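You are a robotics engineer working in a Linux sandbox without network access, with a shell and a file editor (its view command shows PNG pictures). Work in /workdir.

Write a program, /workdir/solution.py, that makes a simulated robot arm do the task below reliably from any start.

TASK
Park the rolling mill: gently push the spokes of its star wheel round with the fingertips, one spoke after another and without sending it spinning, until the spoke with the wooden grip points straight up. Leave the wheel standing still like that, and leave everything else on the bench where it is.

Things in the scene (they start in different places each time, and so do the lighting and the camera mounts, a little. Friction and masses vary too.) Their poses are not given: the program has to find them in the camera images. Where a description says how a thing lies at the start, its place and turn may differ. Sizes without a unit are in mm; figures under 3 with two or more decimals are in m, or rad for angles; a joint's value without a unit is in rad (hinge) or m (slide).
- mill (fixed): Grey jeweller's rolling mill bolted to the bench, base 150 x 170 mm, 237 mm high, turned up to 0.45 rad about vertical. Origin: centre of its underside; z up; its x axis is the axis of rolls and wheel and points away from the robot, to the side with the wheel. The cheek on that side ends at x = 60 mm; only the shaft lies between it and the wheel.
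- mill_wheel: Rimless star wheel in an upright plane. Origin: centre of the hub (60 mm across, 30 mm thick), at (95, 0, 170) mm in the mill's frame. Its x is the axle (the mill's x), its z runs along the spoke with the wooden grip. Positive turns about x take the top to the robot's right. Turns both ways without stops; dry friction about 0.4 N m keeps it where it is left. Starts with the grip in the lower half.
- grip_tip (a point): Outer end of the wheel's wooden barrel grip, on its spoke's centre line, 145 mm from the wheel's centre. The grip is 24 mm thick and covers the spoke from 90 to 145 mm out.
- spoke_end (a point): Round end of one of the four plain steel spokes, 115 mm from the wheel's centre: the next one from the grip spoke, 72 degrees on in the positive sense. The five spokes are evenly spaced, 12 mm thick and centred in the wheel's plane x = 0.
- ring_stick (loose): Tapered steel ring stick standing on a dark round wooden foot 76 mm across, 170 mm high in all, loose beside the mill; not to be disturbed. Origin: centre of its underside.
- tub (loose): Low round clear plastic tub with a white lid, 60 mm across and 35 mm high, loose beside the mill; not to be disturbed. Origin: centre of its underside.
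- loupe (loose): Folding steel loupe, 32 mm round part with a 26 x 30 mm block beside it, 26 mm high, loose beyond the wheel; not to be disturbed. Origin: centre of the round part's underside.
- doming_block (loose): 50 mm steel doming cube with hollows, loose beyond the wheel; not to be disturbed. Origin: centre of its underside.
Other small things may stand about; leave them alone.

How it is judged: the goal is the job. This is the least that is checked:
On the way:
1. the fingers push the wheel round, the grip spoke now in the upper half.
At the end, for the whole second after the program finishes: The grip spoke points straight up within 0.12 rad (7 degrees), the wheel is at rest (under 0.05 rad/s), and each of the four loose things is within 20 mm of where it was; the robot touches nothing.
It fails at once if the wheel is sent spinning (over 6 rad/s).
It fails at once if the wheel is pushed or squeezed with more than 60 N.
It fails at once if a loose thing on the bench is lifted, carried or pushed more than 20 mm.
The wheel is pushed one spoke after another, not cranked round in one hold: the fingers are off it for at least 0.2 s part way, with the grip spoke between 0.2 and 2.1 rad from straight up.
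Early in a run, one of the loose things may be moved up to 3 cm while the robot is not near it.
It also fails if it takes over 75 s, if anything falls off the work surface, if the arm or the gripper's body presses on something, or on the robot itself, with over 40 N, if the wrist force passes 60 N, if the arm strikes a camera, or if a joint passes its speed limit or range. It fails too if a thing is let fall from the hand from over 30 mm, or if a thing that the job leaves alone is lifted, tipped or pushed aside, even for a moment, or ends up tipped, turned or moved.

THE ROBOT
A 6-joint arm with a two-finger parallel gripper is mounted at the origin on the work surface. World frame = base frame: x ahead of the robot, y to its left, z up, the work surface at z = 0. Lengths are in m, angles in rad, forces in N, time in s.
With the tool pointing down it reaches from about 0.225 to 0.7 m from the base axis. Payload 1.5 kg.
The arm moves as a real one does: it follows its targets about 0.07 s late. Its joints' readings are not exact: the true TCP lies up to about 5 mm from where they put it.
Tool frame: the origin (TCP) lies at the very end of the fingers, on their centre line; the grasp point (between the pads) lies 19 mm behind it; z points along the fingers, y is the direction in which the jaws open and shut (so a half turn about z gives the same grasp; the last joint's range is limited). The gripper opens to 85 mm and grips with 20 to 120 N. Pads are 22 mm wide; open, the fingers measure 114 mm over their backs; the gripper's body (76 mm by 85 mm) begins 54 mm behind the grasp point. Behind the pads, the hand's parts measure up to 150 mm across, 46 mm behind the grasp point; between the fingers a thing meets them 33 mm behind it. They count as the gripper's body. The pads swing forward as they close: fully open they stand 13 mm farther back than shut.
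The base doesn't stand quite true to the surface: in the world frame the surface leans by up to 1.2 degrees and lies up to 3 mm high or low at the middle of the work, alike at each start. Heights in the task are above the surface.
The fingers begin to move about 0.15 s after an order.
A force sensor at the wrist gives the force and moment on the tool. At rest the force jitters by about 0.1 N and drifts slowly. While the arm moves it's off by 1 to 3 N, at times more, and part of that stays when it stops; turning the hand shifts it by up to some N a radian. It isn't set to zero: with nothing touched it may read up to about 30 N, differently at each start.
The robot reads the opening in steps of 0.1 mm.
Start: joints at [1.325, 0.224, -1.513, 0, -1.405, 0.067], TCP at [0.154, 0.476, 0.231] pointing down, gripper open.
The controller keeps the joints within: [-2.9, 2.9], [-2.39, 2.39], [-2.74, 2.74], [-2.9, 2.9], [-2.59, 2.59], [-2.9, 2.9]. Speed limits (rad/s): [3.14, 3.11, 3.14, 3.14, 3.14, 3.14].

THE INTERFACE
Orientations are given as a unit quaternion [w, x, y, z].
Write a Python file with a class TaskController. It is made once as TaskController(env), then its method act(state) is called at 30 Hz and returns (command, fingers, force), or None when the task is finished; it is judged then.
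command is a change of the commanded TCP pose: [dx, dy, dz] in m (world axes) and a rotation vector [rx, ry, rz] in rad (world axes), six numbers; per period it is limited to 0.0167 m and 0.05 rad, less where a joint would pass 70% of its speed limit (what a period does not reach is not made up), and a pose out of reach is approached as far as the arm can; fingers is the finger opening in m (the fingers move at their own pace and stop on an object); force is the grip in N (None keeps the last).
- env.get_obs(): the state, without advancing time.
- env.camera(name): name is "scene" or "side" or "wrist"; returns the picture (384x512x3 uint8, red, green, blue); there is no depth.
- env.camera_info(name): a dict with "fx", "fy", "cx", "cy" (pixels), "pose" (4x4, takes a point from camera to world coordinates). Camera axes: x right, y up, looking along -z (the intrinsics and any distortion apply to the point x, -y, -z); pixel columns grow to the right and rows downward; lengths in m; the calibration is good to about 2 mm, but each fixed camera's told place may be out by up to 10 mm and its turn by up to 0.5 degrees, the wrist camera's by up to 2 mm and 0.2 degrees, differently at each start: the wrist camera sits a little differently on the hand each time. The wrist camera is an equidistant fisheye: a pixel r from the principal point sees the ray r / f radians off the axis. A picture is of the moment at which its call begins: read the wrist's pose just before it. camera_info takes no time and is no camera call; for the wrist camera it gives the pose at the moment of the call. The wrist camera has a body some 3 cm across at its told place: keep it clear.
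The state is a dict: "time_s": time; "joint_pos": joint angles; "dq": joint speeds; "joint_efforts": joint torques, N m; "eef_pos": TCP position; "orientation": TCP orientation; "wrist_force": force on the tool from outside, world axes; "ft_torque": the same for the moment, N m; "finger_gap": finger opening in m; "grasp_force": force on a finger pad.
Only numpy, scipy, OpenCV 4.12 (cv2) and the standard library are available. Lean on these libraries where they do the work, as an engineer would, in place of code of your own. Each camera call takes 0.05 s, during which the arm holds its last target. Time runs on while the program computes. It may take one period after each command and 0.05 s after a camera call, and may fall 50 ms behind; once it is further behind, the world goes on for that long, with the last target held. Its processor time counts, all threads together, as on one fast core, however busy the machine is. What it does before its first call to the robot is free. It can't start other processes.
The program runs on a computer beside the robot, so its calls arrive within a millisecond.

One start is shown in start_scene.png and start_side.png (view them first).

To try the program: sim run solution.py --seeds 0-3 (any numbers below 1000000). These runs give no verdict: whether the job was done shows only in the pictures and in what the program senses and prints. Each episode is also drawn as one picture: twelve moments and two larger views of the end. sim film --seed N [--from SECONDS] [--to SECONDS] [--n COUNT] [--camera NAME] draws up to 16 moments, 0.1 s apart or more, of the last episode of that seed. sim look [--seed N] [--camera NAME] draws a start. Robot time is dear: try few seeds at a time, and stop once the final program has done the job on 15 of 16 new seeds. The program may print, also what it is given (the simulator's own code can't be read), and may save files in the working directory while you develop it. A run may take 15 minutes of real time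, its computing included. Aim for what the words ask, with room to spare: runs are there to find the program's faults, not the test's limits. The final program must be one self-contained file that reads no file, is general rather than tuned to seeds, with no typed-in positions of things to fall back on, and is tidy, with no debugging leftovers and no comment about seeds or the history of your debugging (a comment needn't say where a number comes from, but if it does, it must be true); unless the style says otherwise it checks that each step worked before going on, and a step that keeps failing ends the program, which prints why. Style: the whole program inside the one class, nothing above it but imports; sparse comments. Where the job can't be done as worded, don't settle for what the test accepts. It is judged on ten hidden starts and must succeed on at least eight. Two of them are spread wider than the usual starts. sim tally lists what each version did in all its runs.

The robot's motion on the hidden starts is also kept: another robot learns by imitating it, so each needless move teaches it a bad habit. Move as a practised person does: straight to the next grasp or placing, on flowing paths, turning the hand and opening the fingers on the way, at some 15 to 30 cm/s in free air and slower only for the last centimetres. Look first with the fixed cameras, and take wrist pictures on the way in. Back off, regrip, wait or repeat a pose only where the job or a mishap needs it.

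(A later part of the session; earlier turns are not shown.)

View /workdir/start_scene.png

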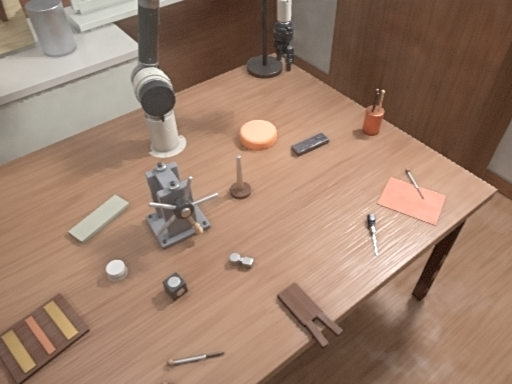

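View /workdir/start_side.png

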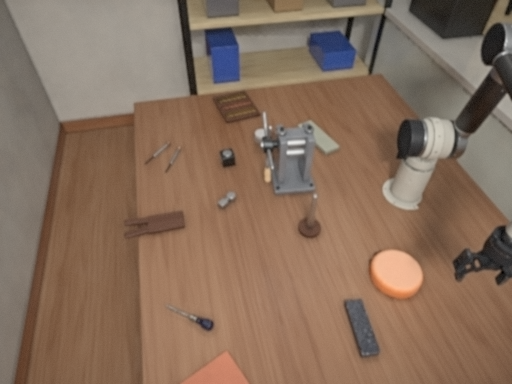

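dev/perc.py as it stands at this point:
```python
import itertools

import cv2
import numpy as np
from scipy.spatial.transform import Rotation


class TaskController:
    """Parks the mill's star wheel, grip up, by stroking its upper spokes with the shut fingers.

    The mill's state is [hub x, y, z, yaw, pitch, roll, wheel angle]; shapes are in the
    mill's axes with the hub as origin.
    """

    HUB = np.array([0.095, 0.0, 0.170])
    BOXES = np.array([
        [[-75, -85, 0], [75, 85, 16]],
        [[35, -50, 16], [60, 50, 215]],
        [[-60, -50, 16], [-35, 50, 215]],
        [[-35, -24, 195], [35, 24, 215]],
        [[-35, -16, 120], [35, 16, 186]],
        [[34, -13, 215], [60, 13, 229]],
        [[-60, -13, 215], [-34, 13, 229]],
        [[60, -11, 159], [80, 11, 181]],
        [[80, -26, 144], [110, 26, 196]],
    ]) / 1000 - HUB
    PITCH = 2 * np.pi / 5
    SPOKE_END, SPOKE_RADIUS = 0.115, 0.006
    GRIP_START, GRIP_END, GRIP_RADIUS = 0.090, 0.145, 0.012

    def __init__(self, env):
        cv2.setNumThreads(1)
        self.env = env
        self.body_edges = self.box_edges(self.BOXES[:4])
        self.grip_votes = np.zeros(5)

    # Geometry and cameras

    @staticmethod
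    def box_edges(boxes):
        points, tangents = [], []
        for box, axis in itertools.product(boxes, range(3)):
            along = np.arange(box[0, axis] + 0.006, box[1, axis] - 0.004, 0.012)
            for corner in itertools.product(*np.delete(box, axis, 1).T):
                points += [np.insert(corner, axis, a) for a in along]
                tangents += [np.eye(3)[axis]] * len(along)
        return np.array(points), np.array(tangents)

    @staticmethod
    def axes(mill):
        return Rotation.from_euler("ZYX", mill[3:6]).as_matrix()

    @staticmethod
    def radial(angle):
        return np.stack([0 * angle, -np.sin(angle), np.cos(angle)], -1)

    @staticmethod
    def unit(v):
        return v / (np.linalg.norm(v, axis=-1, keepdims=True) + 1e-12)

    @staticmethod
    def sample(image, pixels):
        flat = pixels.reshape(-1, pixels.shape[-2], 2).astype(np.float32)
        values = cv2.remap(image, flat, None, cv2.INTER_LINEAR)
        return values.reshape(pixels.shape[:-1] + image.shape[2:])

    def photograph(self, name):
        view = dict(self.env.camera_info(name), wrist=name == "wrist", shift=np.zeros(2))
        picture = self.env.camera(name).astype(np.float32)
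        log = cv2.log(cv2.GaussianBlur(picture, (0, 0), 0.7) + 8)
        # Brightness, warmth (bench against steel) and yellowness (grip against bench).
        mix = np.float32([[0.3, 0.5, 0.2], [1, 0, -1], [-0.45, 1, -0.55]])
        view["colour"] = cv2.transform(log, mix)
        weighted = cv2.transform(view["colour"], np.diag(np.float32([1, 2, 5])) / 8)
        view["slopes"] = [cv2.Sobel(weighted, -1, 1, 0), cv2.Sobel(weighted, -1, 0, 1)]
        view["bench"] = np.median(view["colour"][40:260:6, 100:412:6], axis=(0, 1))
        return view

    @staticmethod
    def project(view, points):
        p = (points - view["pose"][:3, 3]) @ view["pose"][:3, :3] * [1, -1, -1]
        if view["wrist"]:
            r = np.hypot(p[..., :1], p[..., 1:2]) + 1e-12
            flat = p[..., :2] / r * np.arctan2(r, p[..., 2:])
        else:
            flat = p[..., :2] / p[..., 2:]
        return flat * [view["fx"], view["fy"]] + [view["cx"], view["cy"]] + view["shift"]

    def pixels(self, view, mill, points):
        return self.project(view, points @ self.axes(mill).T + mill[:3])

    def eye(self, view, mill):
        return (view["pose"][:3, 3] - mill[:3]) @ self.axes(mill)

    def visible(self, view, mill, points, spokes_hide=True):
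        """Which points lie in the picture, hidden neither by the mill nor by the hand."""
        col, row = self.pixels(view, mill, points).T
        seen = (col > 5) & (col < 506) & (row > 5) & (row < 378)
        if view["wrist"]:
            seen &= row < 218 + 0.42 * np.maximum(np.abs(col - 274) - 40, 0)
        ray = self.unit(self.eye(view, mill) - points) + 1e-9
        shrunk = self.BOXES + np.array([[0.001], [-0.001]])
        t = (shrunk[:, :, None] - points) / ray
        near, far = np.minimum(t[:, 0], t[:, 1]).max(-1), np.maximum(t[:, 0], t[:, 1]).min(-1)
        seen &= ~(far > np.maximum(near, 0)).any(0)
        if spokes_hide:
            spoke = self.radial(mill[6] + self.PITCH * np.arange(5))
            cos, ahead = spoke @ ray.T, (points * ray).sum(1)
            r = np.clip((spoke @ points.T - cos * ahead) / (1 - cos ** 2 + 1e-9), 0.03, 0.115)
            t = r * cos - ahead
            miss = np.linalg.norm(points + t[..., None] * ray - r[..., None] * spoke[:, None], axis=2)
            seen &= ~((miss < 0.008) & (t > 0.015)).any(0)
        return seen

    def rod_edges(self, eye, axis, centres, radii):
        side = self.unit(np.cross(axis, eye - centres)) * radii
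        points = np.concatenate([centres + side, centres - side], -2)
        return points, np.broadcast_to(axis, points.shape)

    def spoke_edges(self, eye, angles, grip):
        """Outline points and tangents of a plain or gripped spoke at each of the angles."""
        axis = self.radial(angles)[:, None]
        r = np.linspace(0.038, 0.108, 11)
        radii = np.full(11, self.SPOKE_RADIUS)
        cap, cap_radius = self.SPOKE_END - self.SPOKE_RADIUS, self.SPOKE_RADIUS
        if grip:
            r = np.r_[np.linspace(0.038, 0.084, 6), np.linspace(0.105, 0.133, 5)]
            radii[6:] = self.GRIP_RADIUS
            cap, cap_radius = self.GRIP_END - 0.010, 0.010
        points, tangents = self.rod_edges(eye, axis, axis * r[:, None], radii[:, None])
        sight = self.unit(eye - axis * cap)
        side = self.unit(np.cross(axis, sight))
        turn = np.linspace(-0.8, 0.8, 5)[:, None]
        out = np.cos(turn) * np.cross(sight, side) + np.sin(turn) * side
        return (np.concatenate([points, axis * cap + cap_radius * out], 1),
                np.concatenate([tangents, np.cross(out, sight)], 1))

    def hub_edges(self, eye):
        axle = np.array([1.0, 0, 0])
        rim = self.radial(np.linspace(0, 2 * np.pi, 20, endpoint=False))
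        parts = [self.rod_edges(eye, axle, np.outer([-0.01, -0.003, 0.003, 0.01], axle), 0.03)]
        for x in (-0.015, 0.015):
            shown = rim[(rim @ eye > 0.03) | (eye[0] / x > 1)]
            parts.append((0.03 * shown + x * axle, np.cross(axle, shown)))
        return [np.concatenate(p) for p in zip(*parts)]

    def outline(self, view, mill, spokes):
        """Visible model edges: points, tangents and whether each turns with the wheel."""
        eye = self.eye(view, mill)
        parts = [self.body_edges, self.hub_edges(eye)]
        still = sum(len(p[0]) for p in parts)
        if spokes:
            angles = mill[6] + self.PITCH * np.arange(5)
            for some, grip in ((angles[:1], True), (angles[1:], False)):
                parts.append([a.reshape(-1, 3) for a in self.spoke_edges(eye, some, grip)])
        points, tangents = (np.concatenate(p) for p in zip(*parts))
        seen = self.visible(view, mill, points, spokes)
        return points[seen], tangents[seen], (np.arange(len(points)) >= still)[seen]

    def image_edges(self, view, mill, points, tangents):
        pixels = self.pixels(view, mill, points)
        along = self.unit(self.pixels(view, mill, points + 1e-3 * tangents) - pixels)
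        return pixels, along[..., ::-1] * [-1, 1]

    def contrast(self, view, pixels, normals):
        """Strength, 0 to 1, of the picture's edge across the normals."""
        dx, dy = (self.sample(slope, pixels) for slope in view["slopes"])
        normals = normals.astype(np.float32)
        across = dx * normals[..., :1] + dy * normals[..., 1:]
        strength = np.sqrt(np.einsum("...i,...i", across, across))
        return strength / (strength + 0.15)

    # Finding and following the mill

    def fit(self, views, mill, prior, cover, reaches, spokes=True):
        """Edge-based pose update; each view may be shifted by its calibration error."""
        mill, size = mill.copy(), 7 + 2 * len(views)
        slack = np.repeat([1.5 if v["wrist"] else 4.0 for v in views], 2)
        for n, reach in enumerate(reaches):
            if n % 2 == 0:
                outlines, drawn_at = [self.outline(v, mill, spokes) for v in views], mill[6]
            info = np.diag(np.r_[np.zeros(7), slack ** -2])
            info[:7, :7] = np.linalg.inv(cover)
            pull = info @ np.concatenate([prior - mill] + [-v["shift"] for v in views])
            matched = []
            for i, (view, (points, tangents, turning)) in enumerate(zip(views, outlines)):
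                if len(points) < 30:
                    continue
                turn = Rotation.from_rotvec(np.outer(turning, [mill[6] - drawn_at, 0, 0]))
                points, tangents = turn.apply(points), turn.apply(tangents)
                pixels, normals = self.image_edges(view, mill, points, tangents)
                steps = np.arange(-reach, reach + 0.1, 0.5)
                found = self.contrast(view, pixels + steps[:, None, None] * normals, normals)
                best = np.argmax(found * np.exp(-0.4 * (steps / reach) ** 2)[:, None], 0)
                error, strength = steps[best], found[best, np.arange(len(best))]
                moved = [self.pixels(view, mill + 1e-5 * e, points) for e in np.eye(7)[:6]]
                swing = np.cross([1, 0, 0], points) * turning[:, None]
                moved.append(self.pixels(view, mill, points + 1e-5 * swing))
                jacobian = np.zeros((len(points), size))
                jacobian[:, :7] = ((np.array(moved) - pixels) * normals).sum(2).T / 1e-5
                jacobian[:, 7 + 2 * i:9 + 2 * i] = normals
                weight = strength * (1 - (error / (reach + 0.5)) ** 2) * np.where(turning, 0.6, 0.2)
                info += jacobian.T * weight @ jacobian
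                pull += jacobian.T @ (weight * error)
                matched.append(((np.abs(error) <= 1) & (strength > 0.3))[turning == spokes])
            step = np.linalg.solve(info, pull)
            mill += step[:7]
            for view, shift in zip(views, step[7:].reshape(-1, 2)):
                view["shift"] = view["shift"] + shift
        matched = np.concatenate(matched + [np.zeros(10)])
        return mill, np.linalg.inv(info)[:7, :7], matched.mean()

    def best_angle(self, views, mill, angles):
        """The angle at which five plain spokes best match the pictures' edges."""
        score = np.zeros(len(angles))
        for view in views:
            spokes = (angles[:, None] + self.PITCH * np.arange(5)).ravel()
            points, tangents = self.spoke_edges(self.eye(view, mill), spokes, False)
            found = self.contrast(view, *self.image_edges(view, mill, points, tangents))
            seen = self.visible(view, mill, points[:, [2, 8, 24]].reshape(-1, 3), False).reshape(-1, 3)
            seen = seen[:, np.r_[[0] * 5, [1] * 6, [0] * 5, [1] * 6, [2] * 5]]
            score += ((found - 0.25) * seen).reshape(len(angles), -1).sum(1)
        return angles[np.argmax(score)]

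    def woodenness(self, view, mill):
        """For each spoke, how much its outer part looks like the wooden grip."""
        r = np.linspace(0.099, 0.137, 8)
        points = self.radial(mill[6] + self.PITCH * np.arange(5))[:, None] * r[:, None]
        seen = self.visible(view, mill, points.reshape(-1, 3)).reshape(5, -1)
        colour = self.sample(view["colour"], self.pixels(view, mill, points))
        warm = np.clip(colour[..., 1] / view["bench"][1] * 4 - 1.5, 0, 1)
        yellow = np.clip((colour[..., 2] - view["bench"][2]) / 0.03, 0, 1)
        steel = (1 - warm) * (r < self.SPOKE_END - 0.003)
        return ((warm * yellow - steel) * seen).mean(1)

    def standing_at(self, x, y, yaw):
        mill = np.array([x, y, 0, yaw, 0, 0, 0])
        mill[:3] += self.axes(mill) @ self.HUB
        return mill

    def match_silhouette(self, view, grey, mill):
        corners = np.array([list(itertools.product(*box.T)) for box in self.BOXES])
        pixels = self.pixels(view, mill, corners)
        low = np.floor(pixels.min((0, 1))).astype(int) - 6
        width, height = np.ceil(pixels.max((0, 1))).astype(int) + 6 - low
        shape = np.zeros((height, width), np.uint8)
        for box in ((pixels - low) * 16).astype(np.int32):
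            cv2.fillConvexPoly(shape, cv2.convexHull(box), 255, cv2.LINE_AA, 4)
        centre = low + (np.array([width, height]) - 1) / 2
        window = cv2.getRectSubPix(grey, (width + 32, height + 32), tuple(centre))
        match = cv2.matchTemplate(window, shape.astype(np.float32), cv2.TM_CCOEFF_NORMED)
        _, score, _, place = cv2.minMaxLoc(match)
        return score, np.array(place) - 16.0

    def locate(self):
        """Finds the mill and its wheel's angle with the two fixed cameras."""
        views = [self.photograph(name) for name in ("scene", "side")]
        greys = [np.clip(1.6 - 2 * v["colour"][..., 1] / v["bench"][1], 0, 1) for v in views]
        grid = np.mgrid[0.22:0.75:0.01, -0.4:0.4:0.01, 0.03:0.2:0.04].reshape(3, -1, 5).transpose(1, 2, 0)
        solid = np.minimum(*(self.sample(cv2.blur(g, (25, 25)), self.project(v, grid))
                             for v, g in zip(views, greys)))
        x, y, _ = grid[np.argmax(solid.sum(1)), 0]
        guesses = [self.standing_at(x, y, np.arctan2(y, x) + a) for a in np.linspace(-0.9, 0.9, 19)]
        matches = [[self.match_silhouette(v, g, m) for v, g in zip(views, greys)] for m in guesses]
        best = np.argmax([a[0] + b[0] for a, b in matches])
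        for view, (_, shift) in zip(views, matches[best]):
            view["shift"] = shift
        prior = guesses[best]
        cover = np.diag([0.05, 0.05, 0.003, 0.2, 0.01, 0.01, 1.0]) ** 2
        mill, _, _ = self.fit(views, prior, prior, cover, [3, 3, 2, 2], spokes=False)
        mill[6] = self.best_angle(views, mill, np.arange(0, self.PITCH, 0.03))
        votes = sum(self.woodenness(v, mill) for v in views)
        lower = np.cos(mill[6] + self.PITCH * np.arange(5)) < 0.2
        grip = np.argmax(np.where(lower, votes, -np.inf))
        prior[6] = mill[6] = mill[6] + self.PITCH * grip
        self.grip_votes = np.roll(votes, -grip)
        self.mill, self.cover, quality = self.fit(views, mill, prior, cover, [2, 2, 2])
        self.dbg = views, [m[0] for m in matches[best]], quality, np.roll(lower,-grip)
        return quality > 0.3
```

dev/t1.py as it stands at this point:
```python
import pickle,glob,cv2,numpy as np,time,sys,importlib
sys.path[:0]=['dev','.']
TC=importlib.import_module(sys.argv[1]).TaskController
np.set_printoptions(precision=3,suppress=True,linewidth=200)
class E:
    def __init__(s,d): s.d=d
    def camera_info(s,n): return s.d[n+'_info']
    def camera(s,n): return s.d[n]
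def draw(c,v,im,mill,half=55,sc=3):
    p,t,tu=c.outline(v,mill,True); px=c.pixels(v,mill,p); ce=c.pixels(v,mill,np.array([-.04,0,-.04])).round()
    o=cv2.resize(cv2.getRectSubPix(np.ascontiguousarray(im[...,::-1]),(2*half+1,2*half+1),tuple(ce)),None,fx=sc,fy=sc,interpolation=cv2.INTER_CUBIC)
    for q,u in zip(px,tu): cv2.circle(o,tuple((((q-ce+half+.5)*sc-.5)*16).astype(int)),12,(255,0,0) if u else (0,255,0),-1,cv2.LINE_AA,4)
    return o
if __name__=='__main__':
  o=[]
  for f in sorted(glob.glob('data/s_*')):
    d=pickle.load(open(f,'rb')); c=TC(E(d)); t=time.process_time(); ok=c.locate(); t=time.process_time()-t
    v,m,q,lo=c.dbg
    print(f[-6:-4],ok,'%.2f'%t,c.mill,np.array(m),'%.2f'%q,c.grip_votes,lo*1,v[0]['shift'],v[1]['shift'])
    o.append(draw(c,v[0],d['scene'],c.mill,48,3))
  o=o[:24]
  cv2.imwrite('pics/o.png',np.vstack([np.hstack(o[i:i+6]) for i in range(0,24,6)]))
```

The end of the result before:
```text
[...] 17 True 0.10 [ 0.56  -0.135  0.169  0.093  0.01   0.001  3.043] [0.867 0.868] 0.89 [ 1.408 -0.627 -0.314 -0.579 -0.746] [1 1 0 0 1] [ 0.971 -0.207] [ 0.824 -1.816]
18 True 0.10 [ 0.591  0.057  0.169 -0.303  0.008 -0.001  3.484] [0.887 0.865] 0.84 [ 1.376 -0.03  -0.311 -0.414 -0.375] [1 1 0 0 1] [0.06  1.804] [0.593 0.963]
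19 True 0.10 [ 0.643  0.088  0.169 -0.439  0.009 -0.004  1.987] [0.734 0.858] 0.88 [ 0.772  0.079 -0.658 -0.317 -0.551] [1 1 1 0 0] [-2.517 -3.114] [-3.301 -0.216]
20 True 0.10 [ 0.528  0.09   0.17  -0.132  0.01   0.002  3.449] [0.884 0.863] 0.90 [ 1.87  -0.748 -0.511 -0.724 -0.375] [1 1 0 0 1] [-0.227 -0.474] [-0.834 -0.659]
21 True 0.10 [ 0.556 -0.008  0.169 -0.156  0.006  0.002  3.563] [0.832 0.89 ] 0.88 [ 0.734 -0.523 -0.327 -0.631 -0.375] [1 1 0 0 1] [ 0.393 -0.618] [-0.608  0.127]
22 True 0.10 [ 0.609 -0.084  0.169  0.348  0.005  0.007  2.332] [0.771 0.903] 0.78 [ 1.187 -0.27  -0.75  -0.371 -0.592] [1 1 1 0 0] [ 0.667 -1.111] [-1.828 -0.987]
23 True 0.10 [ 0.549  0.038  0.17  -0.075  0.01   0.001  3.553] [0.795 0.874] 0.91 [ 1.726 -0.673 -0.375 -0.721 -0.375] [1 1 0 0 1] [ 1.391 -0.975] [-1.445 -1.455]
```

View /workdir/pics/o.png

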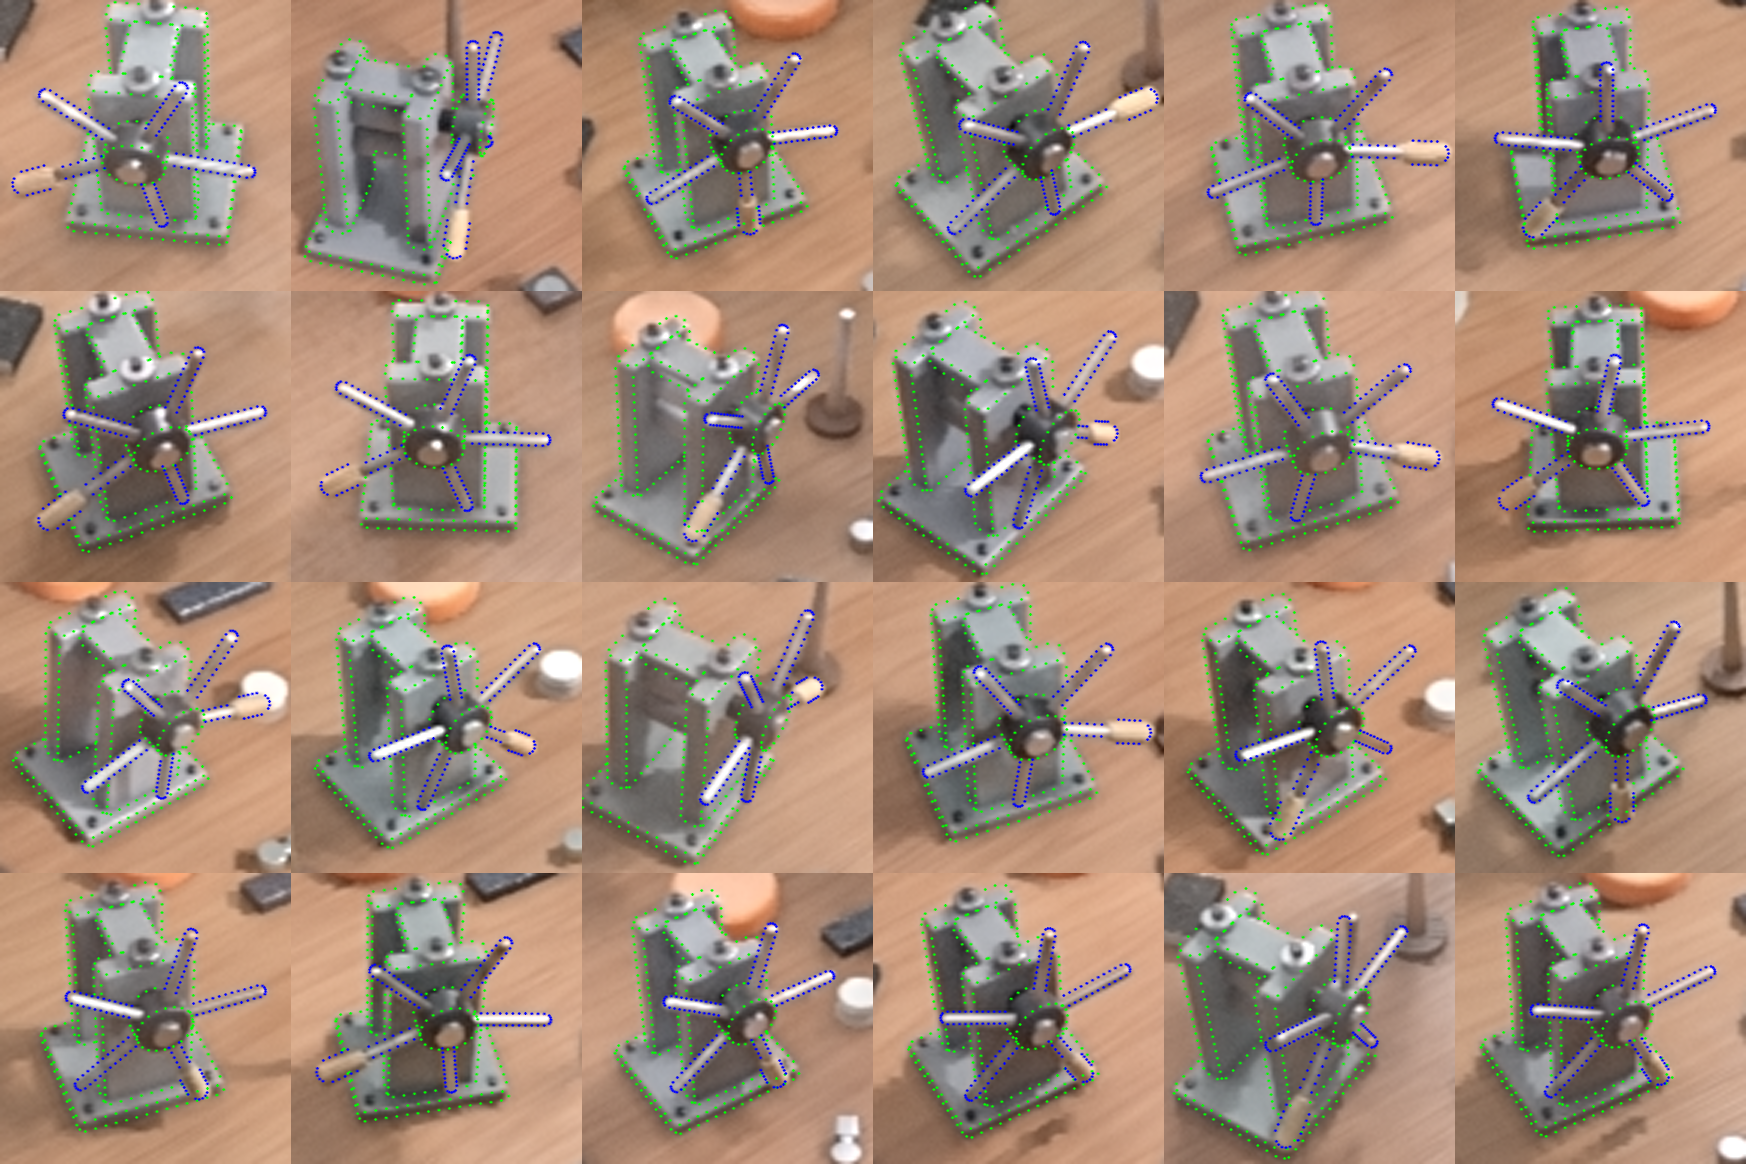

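```bash
cd /workdir; cat > dev/kin.py <<'E'
import pickle,glob,numpy as np
from scipy.spatial.transform import Rotation as R
np.set_printoptions(precision=4,suppress=True,linewidth=200)
sh,log=pickle.load(open(sorted(glob.glob('data/f_*'))[0],'rb'))
A=[];b=[]
for st,_ in log:
    q=st['joint_pos']; z=R.from_quat(st['orientation'],scalar_first=True).as_matrix()[:,2]
    Rz=R.from_euler('z',q[0]); f=lambda a,v:(Rz*R.from_euler('y',a)).apply(v)
    A.append(np.array([[0,0,1],f(q[1],[0,0,1]),f(q[1]-q[2],[0,0,1]),z,f(0,[0,1,0]),f(q[1],[1,0,0]),f(q[1]-q[2],[1,0,0])]).T); b.append(st['eef_pos'])
A=np.vstack(A);b=np.hstack(b)
for n in (5,7):
    x=np.linalg.lstsq(A[:,:n],b,rcond=None)[0]; print(x,np.abs(A[:,:n]@x-b).max())
s=[s for s in sh if s[0]=='wrist'][-1]; Rt=R.from_quat(s[3]['orientation'],scalar_first=True).as_matrix()
print(Rt.T@(s[1]['pose'][:3,3]-s[3]['eef_pos']),Rt.T@s[1]['pose'][:3,:3])
E
python3 dev/kin.py
```

View /workdir/pics/film_4_1.png

```text
[ 0.2616  0.3574  0.4255  0.3083 -0.0333] 5.1517271766887696e-06
[ 0.2616  0.3573  0.4255  0.3083 -0.0333 -0.      0.    ] 4.855270183401483e-06
[ 0.0691 -0.0056 -0.1431] [[-0.0007  0.9619  0.2734]
 [ 1.      0.0004  0.001 ]
 [ 0.0009  0.2734 -0.9619]]
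```

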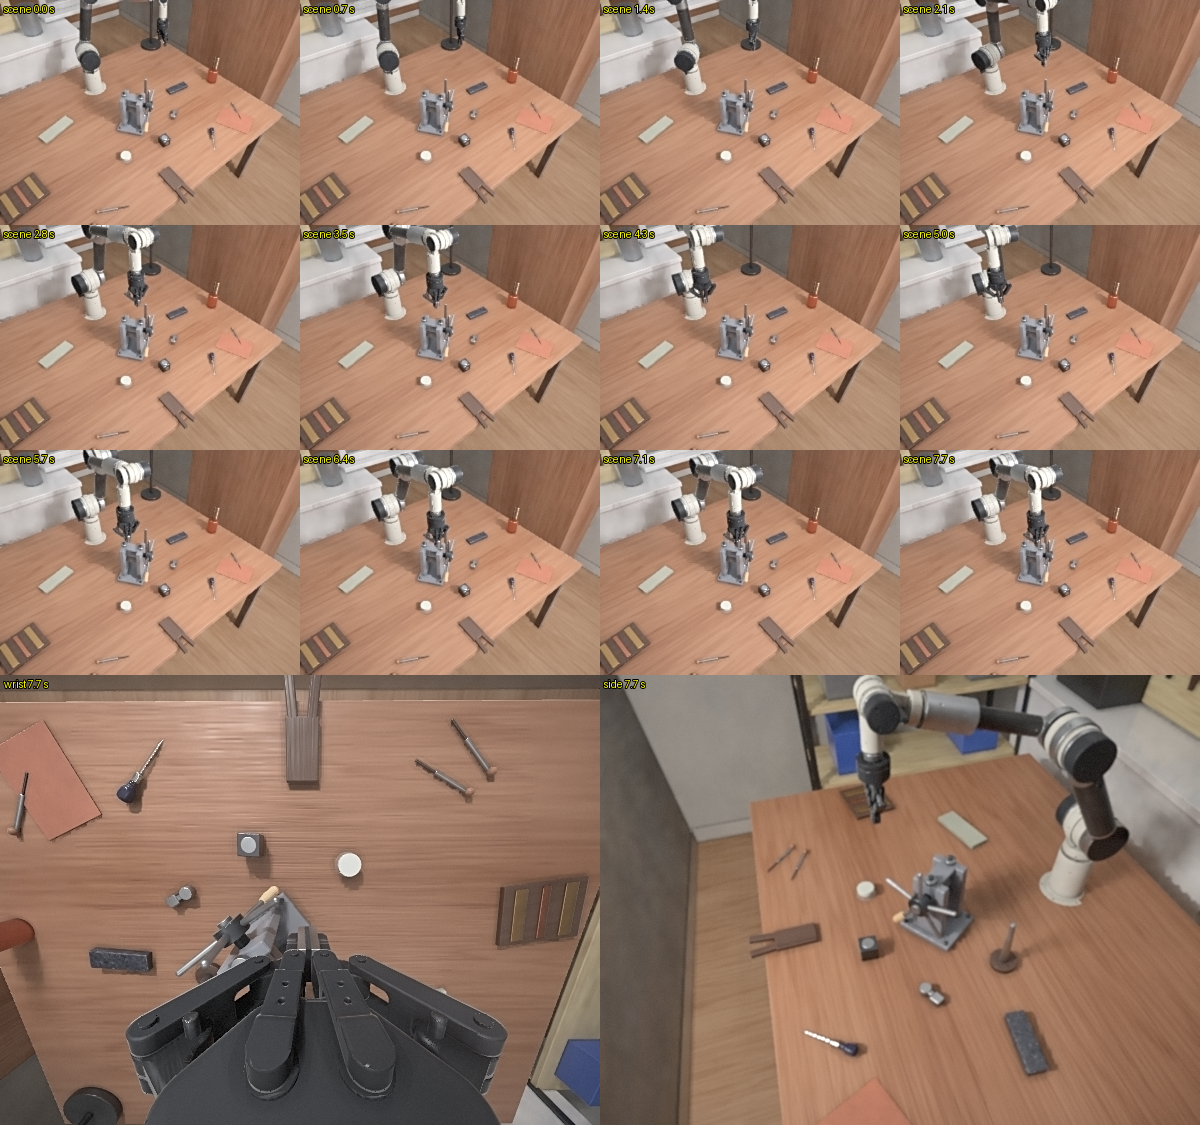

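```bash
cd /workdir; python3 - <<'E'
s=open('dev/perc.py').read()
s=s.replace("import numpy as np\n","import numpy as np\nfrom scipy.interpolate import BSpline\n")
s=s.replace('''0.145, 0.012

''','''0.145, 0.012

    PERIOD, CAMERA_TIME, ARM_LAG = 1 / 30, 0.05, 0.09
    SHOULDER, HAND_LENGTH, EASY_REACH = np.array([0, 0, 0.262]), 0.308, 0.735
    FINGER_BACK = 0.009
    FREE_SPEED, PUSH_SPEED, TOUCH_SPEED = 0.27, 0.12, 0.05
    EARLIEST, RELEASE = -1.0, 0.75
    TOLERANCE, FORCE_LIMIT = 0.06, 22.0

''')
s=s.replace('''        self.grip_votes = np.zeros(5)
''','''        self.state = self.mill = self.cover = self.grip_votes = None
        self.position = self.rotation = self.trail = self.lean = None
        self.steps = self.job()

    def act(self, state):
        self.state = state
        return next(self.steps, None)

    # The job

    def job(self):
        self.resume()
        if not any(self.locate(grip_low=True) for _ in range(3)):
            print("Stopped: the mill and its wheel were not found in the fixed cameras.")
            return
        mishaps = 0
        for _ in range(10):
            sense, spoke = self.choose_spoke()
            trouble = yield from self.stroke(sense, spoke)
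            if not trouble and spoke == 0:
                trouble = yield from self.withdraw(sense)
                if not trouble:
                    print(f"Parked: the grip is {self.wrap(self.mill[6]):+.3f} rad from straight up.")
                    return
            if trouble:
                mishaps += 1
                print(f"Mishap: {trouble}.")
                yield from self.rise()
                if mishaps > 4:
                    print("Stopped: the strokes keep failing.")
                    return
                if not (self.glance("wrist", "scene", "side") or self.locate(grip_low=False)):
                    print("Stopped: the wheel can no longer be made out.")
                    return
        yield from self.rise()
        print("Stopped: the grip is still not up after ten strokes.")

    def choose_spoke(self):
        """The shorter way round, and the first spoke within reach, counted from the grip."""
        off = self.wrap(self.mill[6])
        return (1 if off < 0 else -1), int(np.ceil((abs(off) + self.EARLIEST) / self.PITCH))

    def spoke_angle(self, sense, spoke):
        return self.wrap(sense * self.mill[6] + spoke * self.PITCH)

    def stroke(self, sense, spoke):
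        """Swings in behind a spoke and pushes it on; returns what went wrong, if anything."""
        origin, planned = self.position.copy(), self.spoke_angle(sense, spoke)
        goal = self.RELEASE if spoke else 0.0
        path, touch = self.stroke_path(origin, sense, spoke, goal)
        gone = self.lengths(path)
        left = gone[touch] - gone
        limit = np.minimum(np.where(left > 0, self.FREE_SPEED, self.PUSH_SPEED),
                           self.TOUCH_SPEED + 4 * np.maximum(np.abs(left) - 0.005, 0))
        if spoke == 0:
            limit = np.minimum(limit, 0.015 + 4 * (gone[-1] - gone))
        times = self.timing(path, limit)
        marks = [d for d in (0.34, 0.23) if d < left[0] - 0.1] + [min(0.12, 0.7 * left[0])]
        shots = list(np.interp(np.negative(marks), -left, times))
        first_rotation, turned_by = self.rotation, shots[-1]
        aim = self.hand_rotation()
        latest, zero, clock, owed, seen = path, self.state["wrist_force"], 0.0, 0.0, False

        while clock < times[-1]:
            # The arm holds its target during a picture, so the steps round one are longer.
            shoot = bool(shots) and clock + self.PERIOD >= shots[0]
            clock, owed = clock + self.PERIOD + owed + shoot * self.CAMERA_TIME / 2, 0.0
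            path = path + 0.2 * (latest - path)
            aim = self.between(aim, self.hand_rotation(), 0.2)
            share = min(clock / turned_by, 1)
            rotation = self.between(first_rotation, aim, share * share * (3 - 2 * share))
            yield self.command(self.point_at(path, times, clock), rotation)
            if clock < times[touch] - 0.7:
                zero = zero + 0.1 * (self.state["wrist_force"] - zero)
            if np.linalg.norm(self.state["wrist_force"] - zero) > self.FORCE_LIMIT:
                self.wheel_moved(0.0)
                yield from self.glide([self.point_at(path, times, clock - 0.4)])
                return "the fingers met too much resistance"
            if shoot:
                shots.pop(0)
                owed = self.CAMERA_TIME / 2
                seen |= self.glance("wrist")
                if not (seen or shots):
                    return "the wrist camera did not make out the wheel"
                if abs(self.spoke_angle(sense, spoke) - planned) > 0.3:
                    return "the wheel is not where it was expected"
                latest, _ = self.stroke_path(origin, sense, spoke, goal)
        self.wheel_moved(sense * (goal - self.spoke_angle(sense, spoke)))
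        return None

    def withdraw(self, sense):
        """Takes the fingers off the grip and checks that it stands upright."""
        back, up = self.axes(self.mill)[:, 1] * sense, np.array([0, 0, 1.0])
        yield from self.glide([self.position + 0.03 * back, self.position + 0.045 * (back + up)])
        for _ in range(3):
            yield self.command(self.position, self.rotation)
        if not self.glance("wrist", "scene"):
            return "the wheel could not be checked"
        if abs(self.wrap(self.mill[6])) > self.TOLERANCE:
            return f"the grip stands {self.wrap(self.mill[6]):+.2f} rad from straight up"
        return None

    def rise(self):
        self.resume()
        height = self.mill[2] + self.GRIP_END + 0.02
        yield from self.glide([np.r_[self.position[:2], max(height, self.position[2])]])
        for _ in range(6):
            yield self.command(self.position, self.rotation)

    # Paths and motion

    def hand_rotation(self):
        """Fingers down and their backs square to the push, leaning only as far as reach demands."""
        axes = self.axes(self.mill)
        if self.lean is None:
            extremes = self.mill[:3] + np.array([[0, 0.11, 0.16], [0, -0.11, 0.16]]) @ axes.T
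            for self.lean in np.arange(0, 0.65, 0.02):
                wrist = extremes + self.HAND_LENGTH * axes @ [-np.sin(self.lean), 0, np.cos(self.lean)]
                if np.linalg.norm(wrist - self.SHOULDER, axis=1).max() < self.EASY_REACH:
                    break
        return Rotation.from_euler("ZYX", [self.mill[3], -self.lean, np.pi])

    def fingertip(self, angles, grip):
        """Where the TCP is (ahead of and above the axle) when it touches a spoke at these angles."""
        end, radius = (self.GRIP_END, self.GRIP_RADIUS) if grip else (self.SPOKE_END, self.SPOKE_RADIUS)
        depth = 0.012
        # A spoke leaning towards the finger meets its back; one leaning away meets its tip.
        away = np.maximum(angles, 0)
        ahead = (end - radius) * np.sin(angles) - depth * np.sin(away) - radius * np.cos(away)
        above = (end - radius) * np.cos(angles) - depth * np.cos(away) + radius * np.sin(away)
        return np.stack([ahead - self.FINGER_BACK, above], -1)

    def stroke_path(self, origin, sense, spoke, goal):
        """Over the spokes, down behind one and along its arc; also the index of first touch."""
        start = self.spoke_angle(sense, spoke)
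        arc = self.fingertip(np.linspace(min(start, goal), goal, 9), spoke == 0)
        ends = np.r_[self.GRIP_END, [self.SPOKE_END] * 4]
        top = np.max(ends * np.cos(self.mill[6] + self.PITCH * np.arange(5))) + 0.028
        ahead, above = arc[0]
        flat = np.vstack([[ahead - 0.026, top], [ahead - 0.028, above + 0.002],
                          [ahead - 0.012, above - 0.003], arc])
        local = np.c_[np.full(len(flat), 0.005 * self.lean_angle()), -sense * flat[:, 0], flat[:, 1]]
        points = local @ self.axes(self.mill).T + self.mill[:3]
        across = (points[0] - origin) * [1, 1, 0]
        span = np.linalg.norm(across) + 1e-9
        lead_in = [points[0] - 0.8 * across, points[0] - min(0.4, 0.06 / span) * across]
        path = self.spline(np.vstack([origin, lead_in, points]))
        return path, np.argmin(np.linalg.norm(path - points[3], axis=1))

    def lean_angle(self):
        self.hand_rotation()
        return self.lean

    @staticmethod
    def spline(points):
        degree = min(3, len(points) - 1)
        knots = np.pad(np.linspace(0, 1, len(points) - degree + 1), degree, "edge")
        return BSpline(knots, points, degree)(np.linspace(0, 1, 600))

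    @staticmethod
    def lengths(path):
        return np.r_[0, np.cumsum(np.linalg.norm(np.diff(path, axis=0), axis=1) + 1e-9)]

    def timing(self, path, limit, acceleration=0.8):
        """Arrival times along a path, from rest to rest, easing off in the bends."""
        gone = self.lengths(path)
        heading = self.unit(np.gradient(path, axis=0))
        bend = np.linalg.norm(np.gradient(heading, gone, axis=0), axis=1) + 1e-6
        square = np.minimum(limit ** 2, np.maximum(acceleration / bend, 0.03 ** 2))
        square[[0, -1]] = 0
        speed = np.sqrt(np.min(square + 2 * acceleration * np.abs(gone[:, None] - gone), axis=1))
        return np.r_[0, np.cumsum(2 * np.diff(gone) / (speed[1:] + speed[:-1]))]

    @staticmethod
    def point_at(path, times, clock):
        return np.array([np.interp(clock, times, column) for column in path.T])

    @staticmethod
    def between(first, last, share):
        return (last * first.inv()) ** share * first

    def glide(self, points):
        path = self.spline(np.vstack([self.position] + points))
        times = self.timing(path, 0.18)
        for clock in np.arange(0, times[-1], self.PERIOD):
            yield self.command(self.point_at(path, times, clock + self.PERIOD), self.rotation)

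    def resume(self):
        if self.position is None:
            self.position = np.array(self.state["eef_pos"])
            self.rotation = Rotation.from_quat(self.state["orientation"], scalar_first=True)
            self.trail = np.r_[self.state["time_s"], self.position][None]

    def command(self, position, rotation):
        # Whatever the arm has lost against its earlier targets is made up gradually.
        now = self.state["time_s"]
        due = self.point_at(self.trail[:, 1:], self.trail[:, 0], now - self.ARM_LAG + self.PERIOD)
        lost = 0.05 * (due - self.state["eef_pos"])
        self.trail[:, 1:] -= lost
        move = position - self.position + lost
        move *= min(1, 0.0165 / (np.linalg.norm(move) + 1e-12))
        turn = (rotation * self.rotation.inv()).as_rotvec()
        turn *= min(1, 0.049 / (np.linalg.norm(turn) + 1e-12))
        self.position = self.position - lost + move
        self.rotation = Rotation.from_rotvec(turn) * self.rotation
        self.trail = np.vstack([self.trail[-8:], np.r_[now + self.PERIOD, self.position]])
        return np.r_[move, turn], 0.0, 20.0
''')
s=s.replace('''    @staticmethod
    def unit(v):''','''    @staticmethod
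    def wrap(angle):
        return (angle + np.pi) % (2 * np.pi) - np.pi

    @staticmethod
    def unit(v):''')
s=s.replace("seen &= row < 218 + 0.42 * np.maximum(np.abs(col - 274) - 40, 0)","seen &= row < np.interp(np.abs(col - 274), [44, 54, 90, 215], [218, 254, 260, 322])")
s=s.replace("def locate(self):","def locate(self, grip_low):")
s=s.replace("np.arctan2(y, x) + a) for a in np.linspace(-0.9, 0.9, 19)]","yaw) for yaw in np.linspace(-1.3, 1.3, 27)]")
i=s.index("        lower = np.cos")
s=s[:i]+'''        possible = np.cos(mill[6] + self.PITCH * np.arange(5)) < (0.2 if grip_low else 2)
        grip = np.argmax(np.where(possible, votes, -np.inf))
        prior[6] = mill[6] = mill[6] + self.PITCH * grip
        self.grip_votes = np.roll(votes, -grip)
        self.mill, cover, quality = self.fit(views, mill, prior, cover, [2, 2, 2])
        self.cover = cover + np.diag([0.005, 0.005, 0.005, 0.015, 0.01, 0.01, 0.03]) ** 2
        return quality > 0.55

    def best_shift(self, view, mill, reach):
        points, tangents, _ = self.outline(view, mill, spokes=self.cover[6, 6] < 0.05 ** 2)
        if len(points) < 30:
            return np.zeros(2)
        pixels, normals = self.image_edges(view, mill, points[::2], tangents[::2])
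        steps = np.arange(-reach, reach + 1, 2.0)
        shifts = np.array(list(itertools.product(steps, steps)))
        return shifts[np.argmax(self.contrast(view, pixels + shifts[:, None], normals).sum(1))]

    def glance(self, *names):
        """Refines the mill's state from fresh pictures; says whether they bore the model out."""
        views = [self.photograph(name) for name in names]
        prior = self.mill.copy()
        cover = self.cover + np.diag([0.002, 0.002, 0.002, 0.006, 0.005, 0.005, 0.01]) ** 2
        unsure = np.trace(self.cover[:3, :3]) > 0.007 ** 2
        for view in views:
            view["shift"] = self.best_shift(view, prior, 20 if unsure and view["wrist"] else 8)
        mill = prior.copy()
        if cover[6, 6] > 0.05 ** 2:
            mill[6] = self.best_angle(views, prior, prior[6] + np.arange(-0.62, 0.63, 0.025))
        votes = self.grip_votes + sum(self.woodenness(v, mill) for v in views)
        grip = np.argmax(votes)
        mill[6] += self.PITCH * grip
        prior[6] += self.PITCH * grip
        mill, cover, quality = self.fit(views, mill, prior, cover, [4, 3, 2, 2])
        if quality < 0.5:
            return False
        self.mill, self.cover, self.grip_votes = mill, cover, np.roll(votes, -grip)
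        return True

    def wheel_moved(self, angle):
        self.mill[6] += angle
        self.cover[6, 6] += 0.3 ** 2
        self.grip_votes = np.array([0.5, 0, 0, 0, 0])
'''
open('solution.py','w').write(s)
E
cat > dev/clear.py <<'E'
import sys; sys.path.insert(0,'.')
import numpy as np, cv2
from solution import TaskController as T
def hand():
    # rough shut hand outline (half width, height) and half depth
    o=[(0,0),(7.5,0),(7.5,6),(14,12),(16,25),(25,38),(45,55),(64,80),(64,110)]
    p=[]
    for (a,b),(c,d) in zip(o,o[1:]):
        for t in np.linspace(0,1,4):
            w,h=a+(c-a)*t,b+(d-b)*t; dx=11 if h<25 else 20
            p+=[(x,s*w,-h) for s in(1,-1) for x in(-dx,0,dx)]
    return np.array(p)/1e3
H=hand(); img=np.full((900,1500,3),255,np.uint8); n=0
for hub,yaw in [((.6,0),0),((.69,.1),.36),((.63,-.11),-.76),((.53,.08),.66),((.5,.15),-.7),((.62,-.17),.6)]:
  for th in [1.6,2.2,2.3,2.7,3.1,-1.6,-2.2,-2.3,-2.7,-3.1]:
    c=T(None); c.mill=np.array([*hub,.17,yaw,0,0,th]); c.cover=np.eye(7); pos=np.array([.154,.476,.231]); out=[]
    while True:
        se,sp=c.choose_spoke(); goal=c.RELEASE if sp else 0
        path,touch=c.stroke_path(pos,se,sp,goal); A=c.axes(c.mill); g=c.lengths(path)
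        Hw=c.hand_rotation().apply(H); L=(path[:,None]+Hw-c.mill[:3])@A
        free=(g<g[touch]-.03)&(g>.02); d=[]
        for k in range(5):
            ax=c.radial(np.array(c.mill[6]+k*c.PITCH)); e,r=(.133,.012) if k==0 else (.109,.006)
            t=np.clip(L[free]@ax,0,e); d.append((np.linalg.norm(L[free]-t[...,None]*ax,axis=-1)-r).min())
        db=min(np.linalg.norm(np.maximum(np.maximum(b[0]-L,L-b[1]),0),axis=-1).min() for b in c.BOXES)
        out.append('%d %.2f len%.2f sp%.0f box%.0f'%(sp,c.spoke_angle(se,sp),g[touch],min(d)*1e3,db*1e3))
        if hub==(.6,0):
            o=np.array([150+300*(n%5),300+400*(n//5)]); l=(path-c.mill[:3])@A
            cv2.polylines(img,[(o-l[:,1:]*1000).astype(np.int32)[np.abs(l[:,1])<.15]],False,(0,0,255) if sp==0 else (255,100*sp,0))
            a=se*c.spoke_angle(se,sp); cv2.line(img,tuple(o),tuple((o+np.array([np.sin(a),-np.cos(a)])*(109 if sp else 133)).astype(int)),(150,150,150),12 if sp else 24)
        c.wheel_moved(se*(goal-c.spoke_angle(se,sp))); pos=path[-1]
        if sp==0: break
    n+=1
    print(hub,yaw,th,'lean %.2f'%c.lean,' | '.join(out))
cv2.imwrite('pics/o.png',img)
E
python3 dev/clear.py
```

View /workdir/pics/o.png

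```text
(0.6, 0) 0 1.6 lean 0.00 1 -0.34 len0.78 sp22 box38 | 0 -0.51 len0.26 sp21 box38
(0.6, 0) 0 2.2 lean 0.00 1 -0.94 len0.85 sp21 box38 | 0 -0.51 len0.26 sp21 box38
(0.6, 0) 0 2.3 lean 0.00 2 0.21 len0.73 sp24 box38 | 1 -0.51 len0.22 sp20 box38 | 0 -0.51 len0.26 sp21 box38
(0.6, 0) 0 2.7 lean 0.00 2 -0.19 len0.76 sp22 box38 | 1 -0.51 len0.22 sp20 box38 | 0 -0.51 len0.26 sp21 box38
(0.6, 0) 0 3.1 lean 0.00 2 -0.59 len0.79 sp22 box38 | 1 -0.51 len0.22 sp20 box38 | 0 -0.51 len0.26 sp21 box38
(0.6, 0) 0 -1.6 lean 0.00 1 -0.34 len0.66 sp22 box38 | 0 -0.51 len0.26 sp21 box38
(0.6, 0) 0 -2.2 lean 0.00 1 -0.94 len0.66 sp21 box38 | 0 -0.51 len0.26 sp21 box38
(0.6, 0) 0 -2.3 lean 0.00 2 0.21 len0.70 sp24 box38 | 1 -0.51 len0.22 sp20 box38 | 0 -0.51 len0.26 sp21 box38
(0.6, 0) 0 -2.7 lean 0.00 2 -0.19 len0.68 sp22 box38 | 1 -0.51 len0.22 sp20 box38 | 0 -0.51 len0.26 sp21 box38
(0.6, 0) 0 -3.1 lean 0.00 2 -0.59 len0.64 sp22 box38 | 1 -0.51 len0.22 sp20 box38 | 0 -0.51 len0.26 sp21 box38
(0.69, 0.1) 0.36 1.6 lean 0.32 1 -0.34 len0.79 sp21 box37 | 0 -0.51 len0.26 sp21 box37
(0.69, 0.1) 0.36 2.2 lean 0.32 1 -0.94 len0.86 sp21 box37 | 0 -0.51 len0.26 sp21 box37
(0.69, 0.1) 0.36 2.3 lean 0.32 2 0.21 len0.74 sp24 box37 | 1 -0.51 len0.22 sp20 box37 | 0 -0.51 len0.26 sp21 box37
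(0.69, 0.1) 0.36 2.7 lean 0.32 2 -0.19 len0.77 sp21 box37 | 1 -0.51 len0.22 sp20 box37 | 0 -0.51 len0.26 sp21 box37
(0.69, 0.1) 0.36 3.1 lean 0.32 2 -0.59 len0.80 sp21 box37 | 1 -0.51 len0.22 sp20 box37 | 0 -0.51 len0.26 sp21 box37
(0.69, 0.1) 0.36 -1.6 lean 0.32 1 -0.34 len0.66 sp21 box37 | 0 -0.51 len0.26 sp21 box37
(0.69, 0.1) 0.36 -2.2 lean 0.32 1 -0.94 len0.65 sp21 box37 | 0 -0.51 len0.26 sp21 box37
(0.69, 0.1) 0.36 -2.3 lean 0.32 2 0.21 len0.70 sp24 box37 | 1 -0.51 len0.22 sp20 box37 | 0 -0.51 len0.26 sp21 box37
(0.69, 0.1) 0.36 -2.7 lean 0.32 2 -0.19 len0.67 sp21 box37 | 1 -0.51 len0.22 sp20 box37 | 0 -0.51 len0.26 sp21 box37
(0.69, 0.1) 0.36 -3.1 lean 0.32 2 -0.59 len0.64 sp21 box37 | 1 -0.51 len0.22 sp20 box37 | 0 -0.51 len0.26 sp21 box37
(0.63, -0.11) -0.76 1.6 lean 0.32 1 -0.34 len0.83 sp21 box37 | 0 -0.51 len0.26 sp21 box37
(0.63, -0.11) -0.76 2.2 lean 0.32 1 -0.94 len0.88 sp21 box37 | 0 -0.51 len0.26 sp21 box37
(0.63, -0.11) -0.76 2.3 lean 0.32 2 0.21 len0.82 sp24 box37 | 1 -0.51 len0.22 sp20 box37 | 0 -0.51 len0.26 sp21 box37
(0.63, -0.11) -0.76 2.7 lean 0.32 2 -0.19 len0.83 sp21 box37 | 1 -0.51 len0.22 sp20 box37 | 0 -0.51 len0.26 sp21 box37
(0.63, -0.11) -0.76 3.1 lean 0.32 2 -0.59 len0.84 sp21 box37 | 1 -0.51 len0.22 sp20 box37 | 0 -0.51 len0.26 sp21 box37
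(0.63, -0.11) -0.76 -1.6 lean 0.32 1 -0.34 len0.81 sp21 box37 | 0 -0.51 len0.26 sp21 box37
(0.63, -0.11) -0.76 -2.2 lean 0.32 1 -0.94 len0.85 sp21 box37 | 0 -0.51 len0.26 sp21 box37
(0.63, -0.11) -0.76 -2.3 lean 0.32 2 0.21 len0.82 sp24 box37 | 1 -0.51 len0.22 sp20 box37 | 0 -0.51 len0.26 sp21 box37
(0.63, -0.11) -0.76 -2.7 lean 0.32 2 -0.19 len0.82 sp21 box37 | 1 -0.51 len0.22 sp20 box37 | 0 -0.51 len0.26 sp21 box37
(0.63, -0.11) -0.76 -3.1 lean 0.32 2 -0.59 len0.81 sp21 box37 | 1 -0.51 len0.22 sp20 box37 | 0 -0.51 len0.26 sp21 box37
(0.53, 0.08) 0.66 1.6 lean 0.00 1 -0.34 len0.69 sp22 box38 | 0 -0.51 len0.26 sp21 box38
(0.53, 0.08) 0.66 2.2 lean 0.00 1 -0.94 len0.77 sp21 box38 | 0 -0.51 len0.26 sp21 box38
(0.53, 0.08) 0.66 2.3 lean 0.00 2 0.21 len0.63 sp24 box38 | 1 -0.51 len0.22 sp20 box38 | 0 -0.51 len0.26 sp21 box38
(0.53, 0.08) 0.66 2.7 lean 0.00 2 -0.19 len0.67 sp22 box38 | 1 -0.51 len0.22 sp20 box38 | 0 -0.51 len0.26 sp21 box38
(0.53, 0.08) 0.66 3.1 lean 0.00 2 -0.59 len0.71 sp22 box38 | 1 -0.51 len0.22 sp20 box38 | 0 -0.51 len0.26 sp21 box38
(0.53, 0.08) 0.66 -1.6 lean 0.00 1 -0.34 len0.54 sp22 box38 | 0 -0.51 len0.26 sp21 box38
(0.53, 0.08) 0.66 -2.2 lean 0.00 1 -0.94 len0.52 sp21 box38 | 0 -0.51 len0.26 sp21 box38
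(0.53, 0.08) 0.66 -2.3 lean 0.00 2 0.21 len0.59 sp24 box38 | 1 -0.51 len0.22 sp20 box38 | 0 -0.51 len0.26 sp21 box38
(0.53, 0.08) 0.66 -2.7 lean 0.00 2 -0.19 len0.55 sp22 box38 | 1 -0.51 len0.22 sp20 box38 | 0 -0.51 len0.26 sp21 box38
(0.53, 0.08) 0.66 -3.1 lean 0.00 2 -0.59 len0.51 sp22 box38 | 1 -0.51 len0.22 sp20 box38 | 0 -0.51 len0.26 sp21 box38
(0.5, 0.15) -0.7 1.6 lean 0.00 1 -0.34 len0.55 sp22 box38 | 0 -0.51 len0.26 sp21 box38
(0.5, 0.15) -0.7 2.2 lean 0.00 1 -0.94 len0.60 sp21 box38 | 0 -0.51 len0.26 sp21 box38
(0.5, 0.15) -0.7 2.3 lean 0.00 2 0.21 len0.55 sp24 box38 | 1 -0.51 len0.22 sp20 box38 | 0 -0.51 len0.26 sp21 box38
(0.5, 0.15) -0.7 2.7 lean 0.00 2 -0.19 len0.55 sp22 box38 | 1 -0.51 len0.22 sp20 box38 | 0 -0.51 len0.26 sp21 box38
(0.5, 0.15) -0.7 3.1 lean 0.00 2 -0.59 len0.55 sp22 box38 | 1 -0.51 len0.22 sp20 box38 | 0 -0.51 len0.26 sp21 box38
(0.5, 0.15) -0.7 -1.6 lean 0.00 1 -0.34 len0.55 sp22 box38 | 0 -0.51 len0.26 sp21 box38
(0.5, 0.15) -0.7 -2.2 lean 0.00 1 -0.94 len0.59 sp21 box38 | 0 -0.51 len0.26 sp21 box38
(0.5, 0.15) -0.7 -2.3 lean 0.00 2 0.21 len0.54 sp24 box38 | 1 -0.51 len0.22 sp20 box38 | 0 -0.51 len0.26 sp21 box38
(0.5, 0.15) -0.7 -2.7 lean 0.00 2 -0.19 len0.55 sp22 box38 | 1 -0.51 len0.22 sp20 box38 | 0 -0.51 len0.26 sp21 box38
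(0.5, 0.15) -0.7 -3.1 lean 0.00 2 -0.59 len0.54 sp22 box38 | 1 -0.51 len0.22 sp20 box38 | 0 -0.51 len0.26 sp21 box38
(0.62, -0.17) 0.6 1.6 lean 0.54 1 -0.34 len0.94 sp21 box37 | 0 -0.51 len0.26 sp20 box37
(0.62, -0.17) 0.6 2.2 lean 0.54 1 -0.94 len1.02 sp21 box37 | 0 -0.51 len0.26 sp20 box37
(0.62, -0.17) 0.6 2.3 lean 0.54 2 0.21 len0.88 sp22 box37 | 1 -0.51 len0.22 sp18 box37 | 0 -0.51 len0.26 sp20 box37
(0.62, -0.17) 0.6 2.7 lean 0.54 2 -0.19 len0.92 sp21 box37 | 1 -0.51 len0.22 sp18 box37 | 0 -0.51 len0.26 sp20 box37
(0.62, -0.17) 0.6 3.1 lean 0.54 2 -0.59 len0.96 sp21 box37 | 1 -0.51 len0.22 sp18 box37 | 0 -0.51 len0.26 sp20 box37
(0.62, -0.17) 0.6 -1.6 lean 0.54 1 -0.34 len0.78 sp21 box37 | 0 -0.51 len0.26 sp20 box37
(0.62, -0.17) 0.6 -2.2 lean 0.54 1 -0.94 len0.76 sp21 box37 | 0 -0.51 len0.26 sp20 box37
(0.62, -0.17) 0.6 -2.3 lean 0.54 2 0.21 len0.84 sp24 box37 | 1 -0.51 len0.22 sp18 box37 | 0 -0.51 len0.26 sp20 box37
(0.62, -0.17) 0.6 -2.7 lean 0.54 2 -0.19 len0.80 sp21 box37 | 1 -0.51 len0.22 sp18 box37 | 0 -0.51 len0.26 sp20 box37
(0.62, -0.17) 0.6 -3.1 lean 0.54 2 -0.59 len0.76 sp21 box37 | 1 -0.51 len0.22 sp18 box37 | 0 -0.51 len0.26 sp20 box37
```

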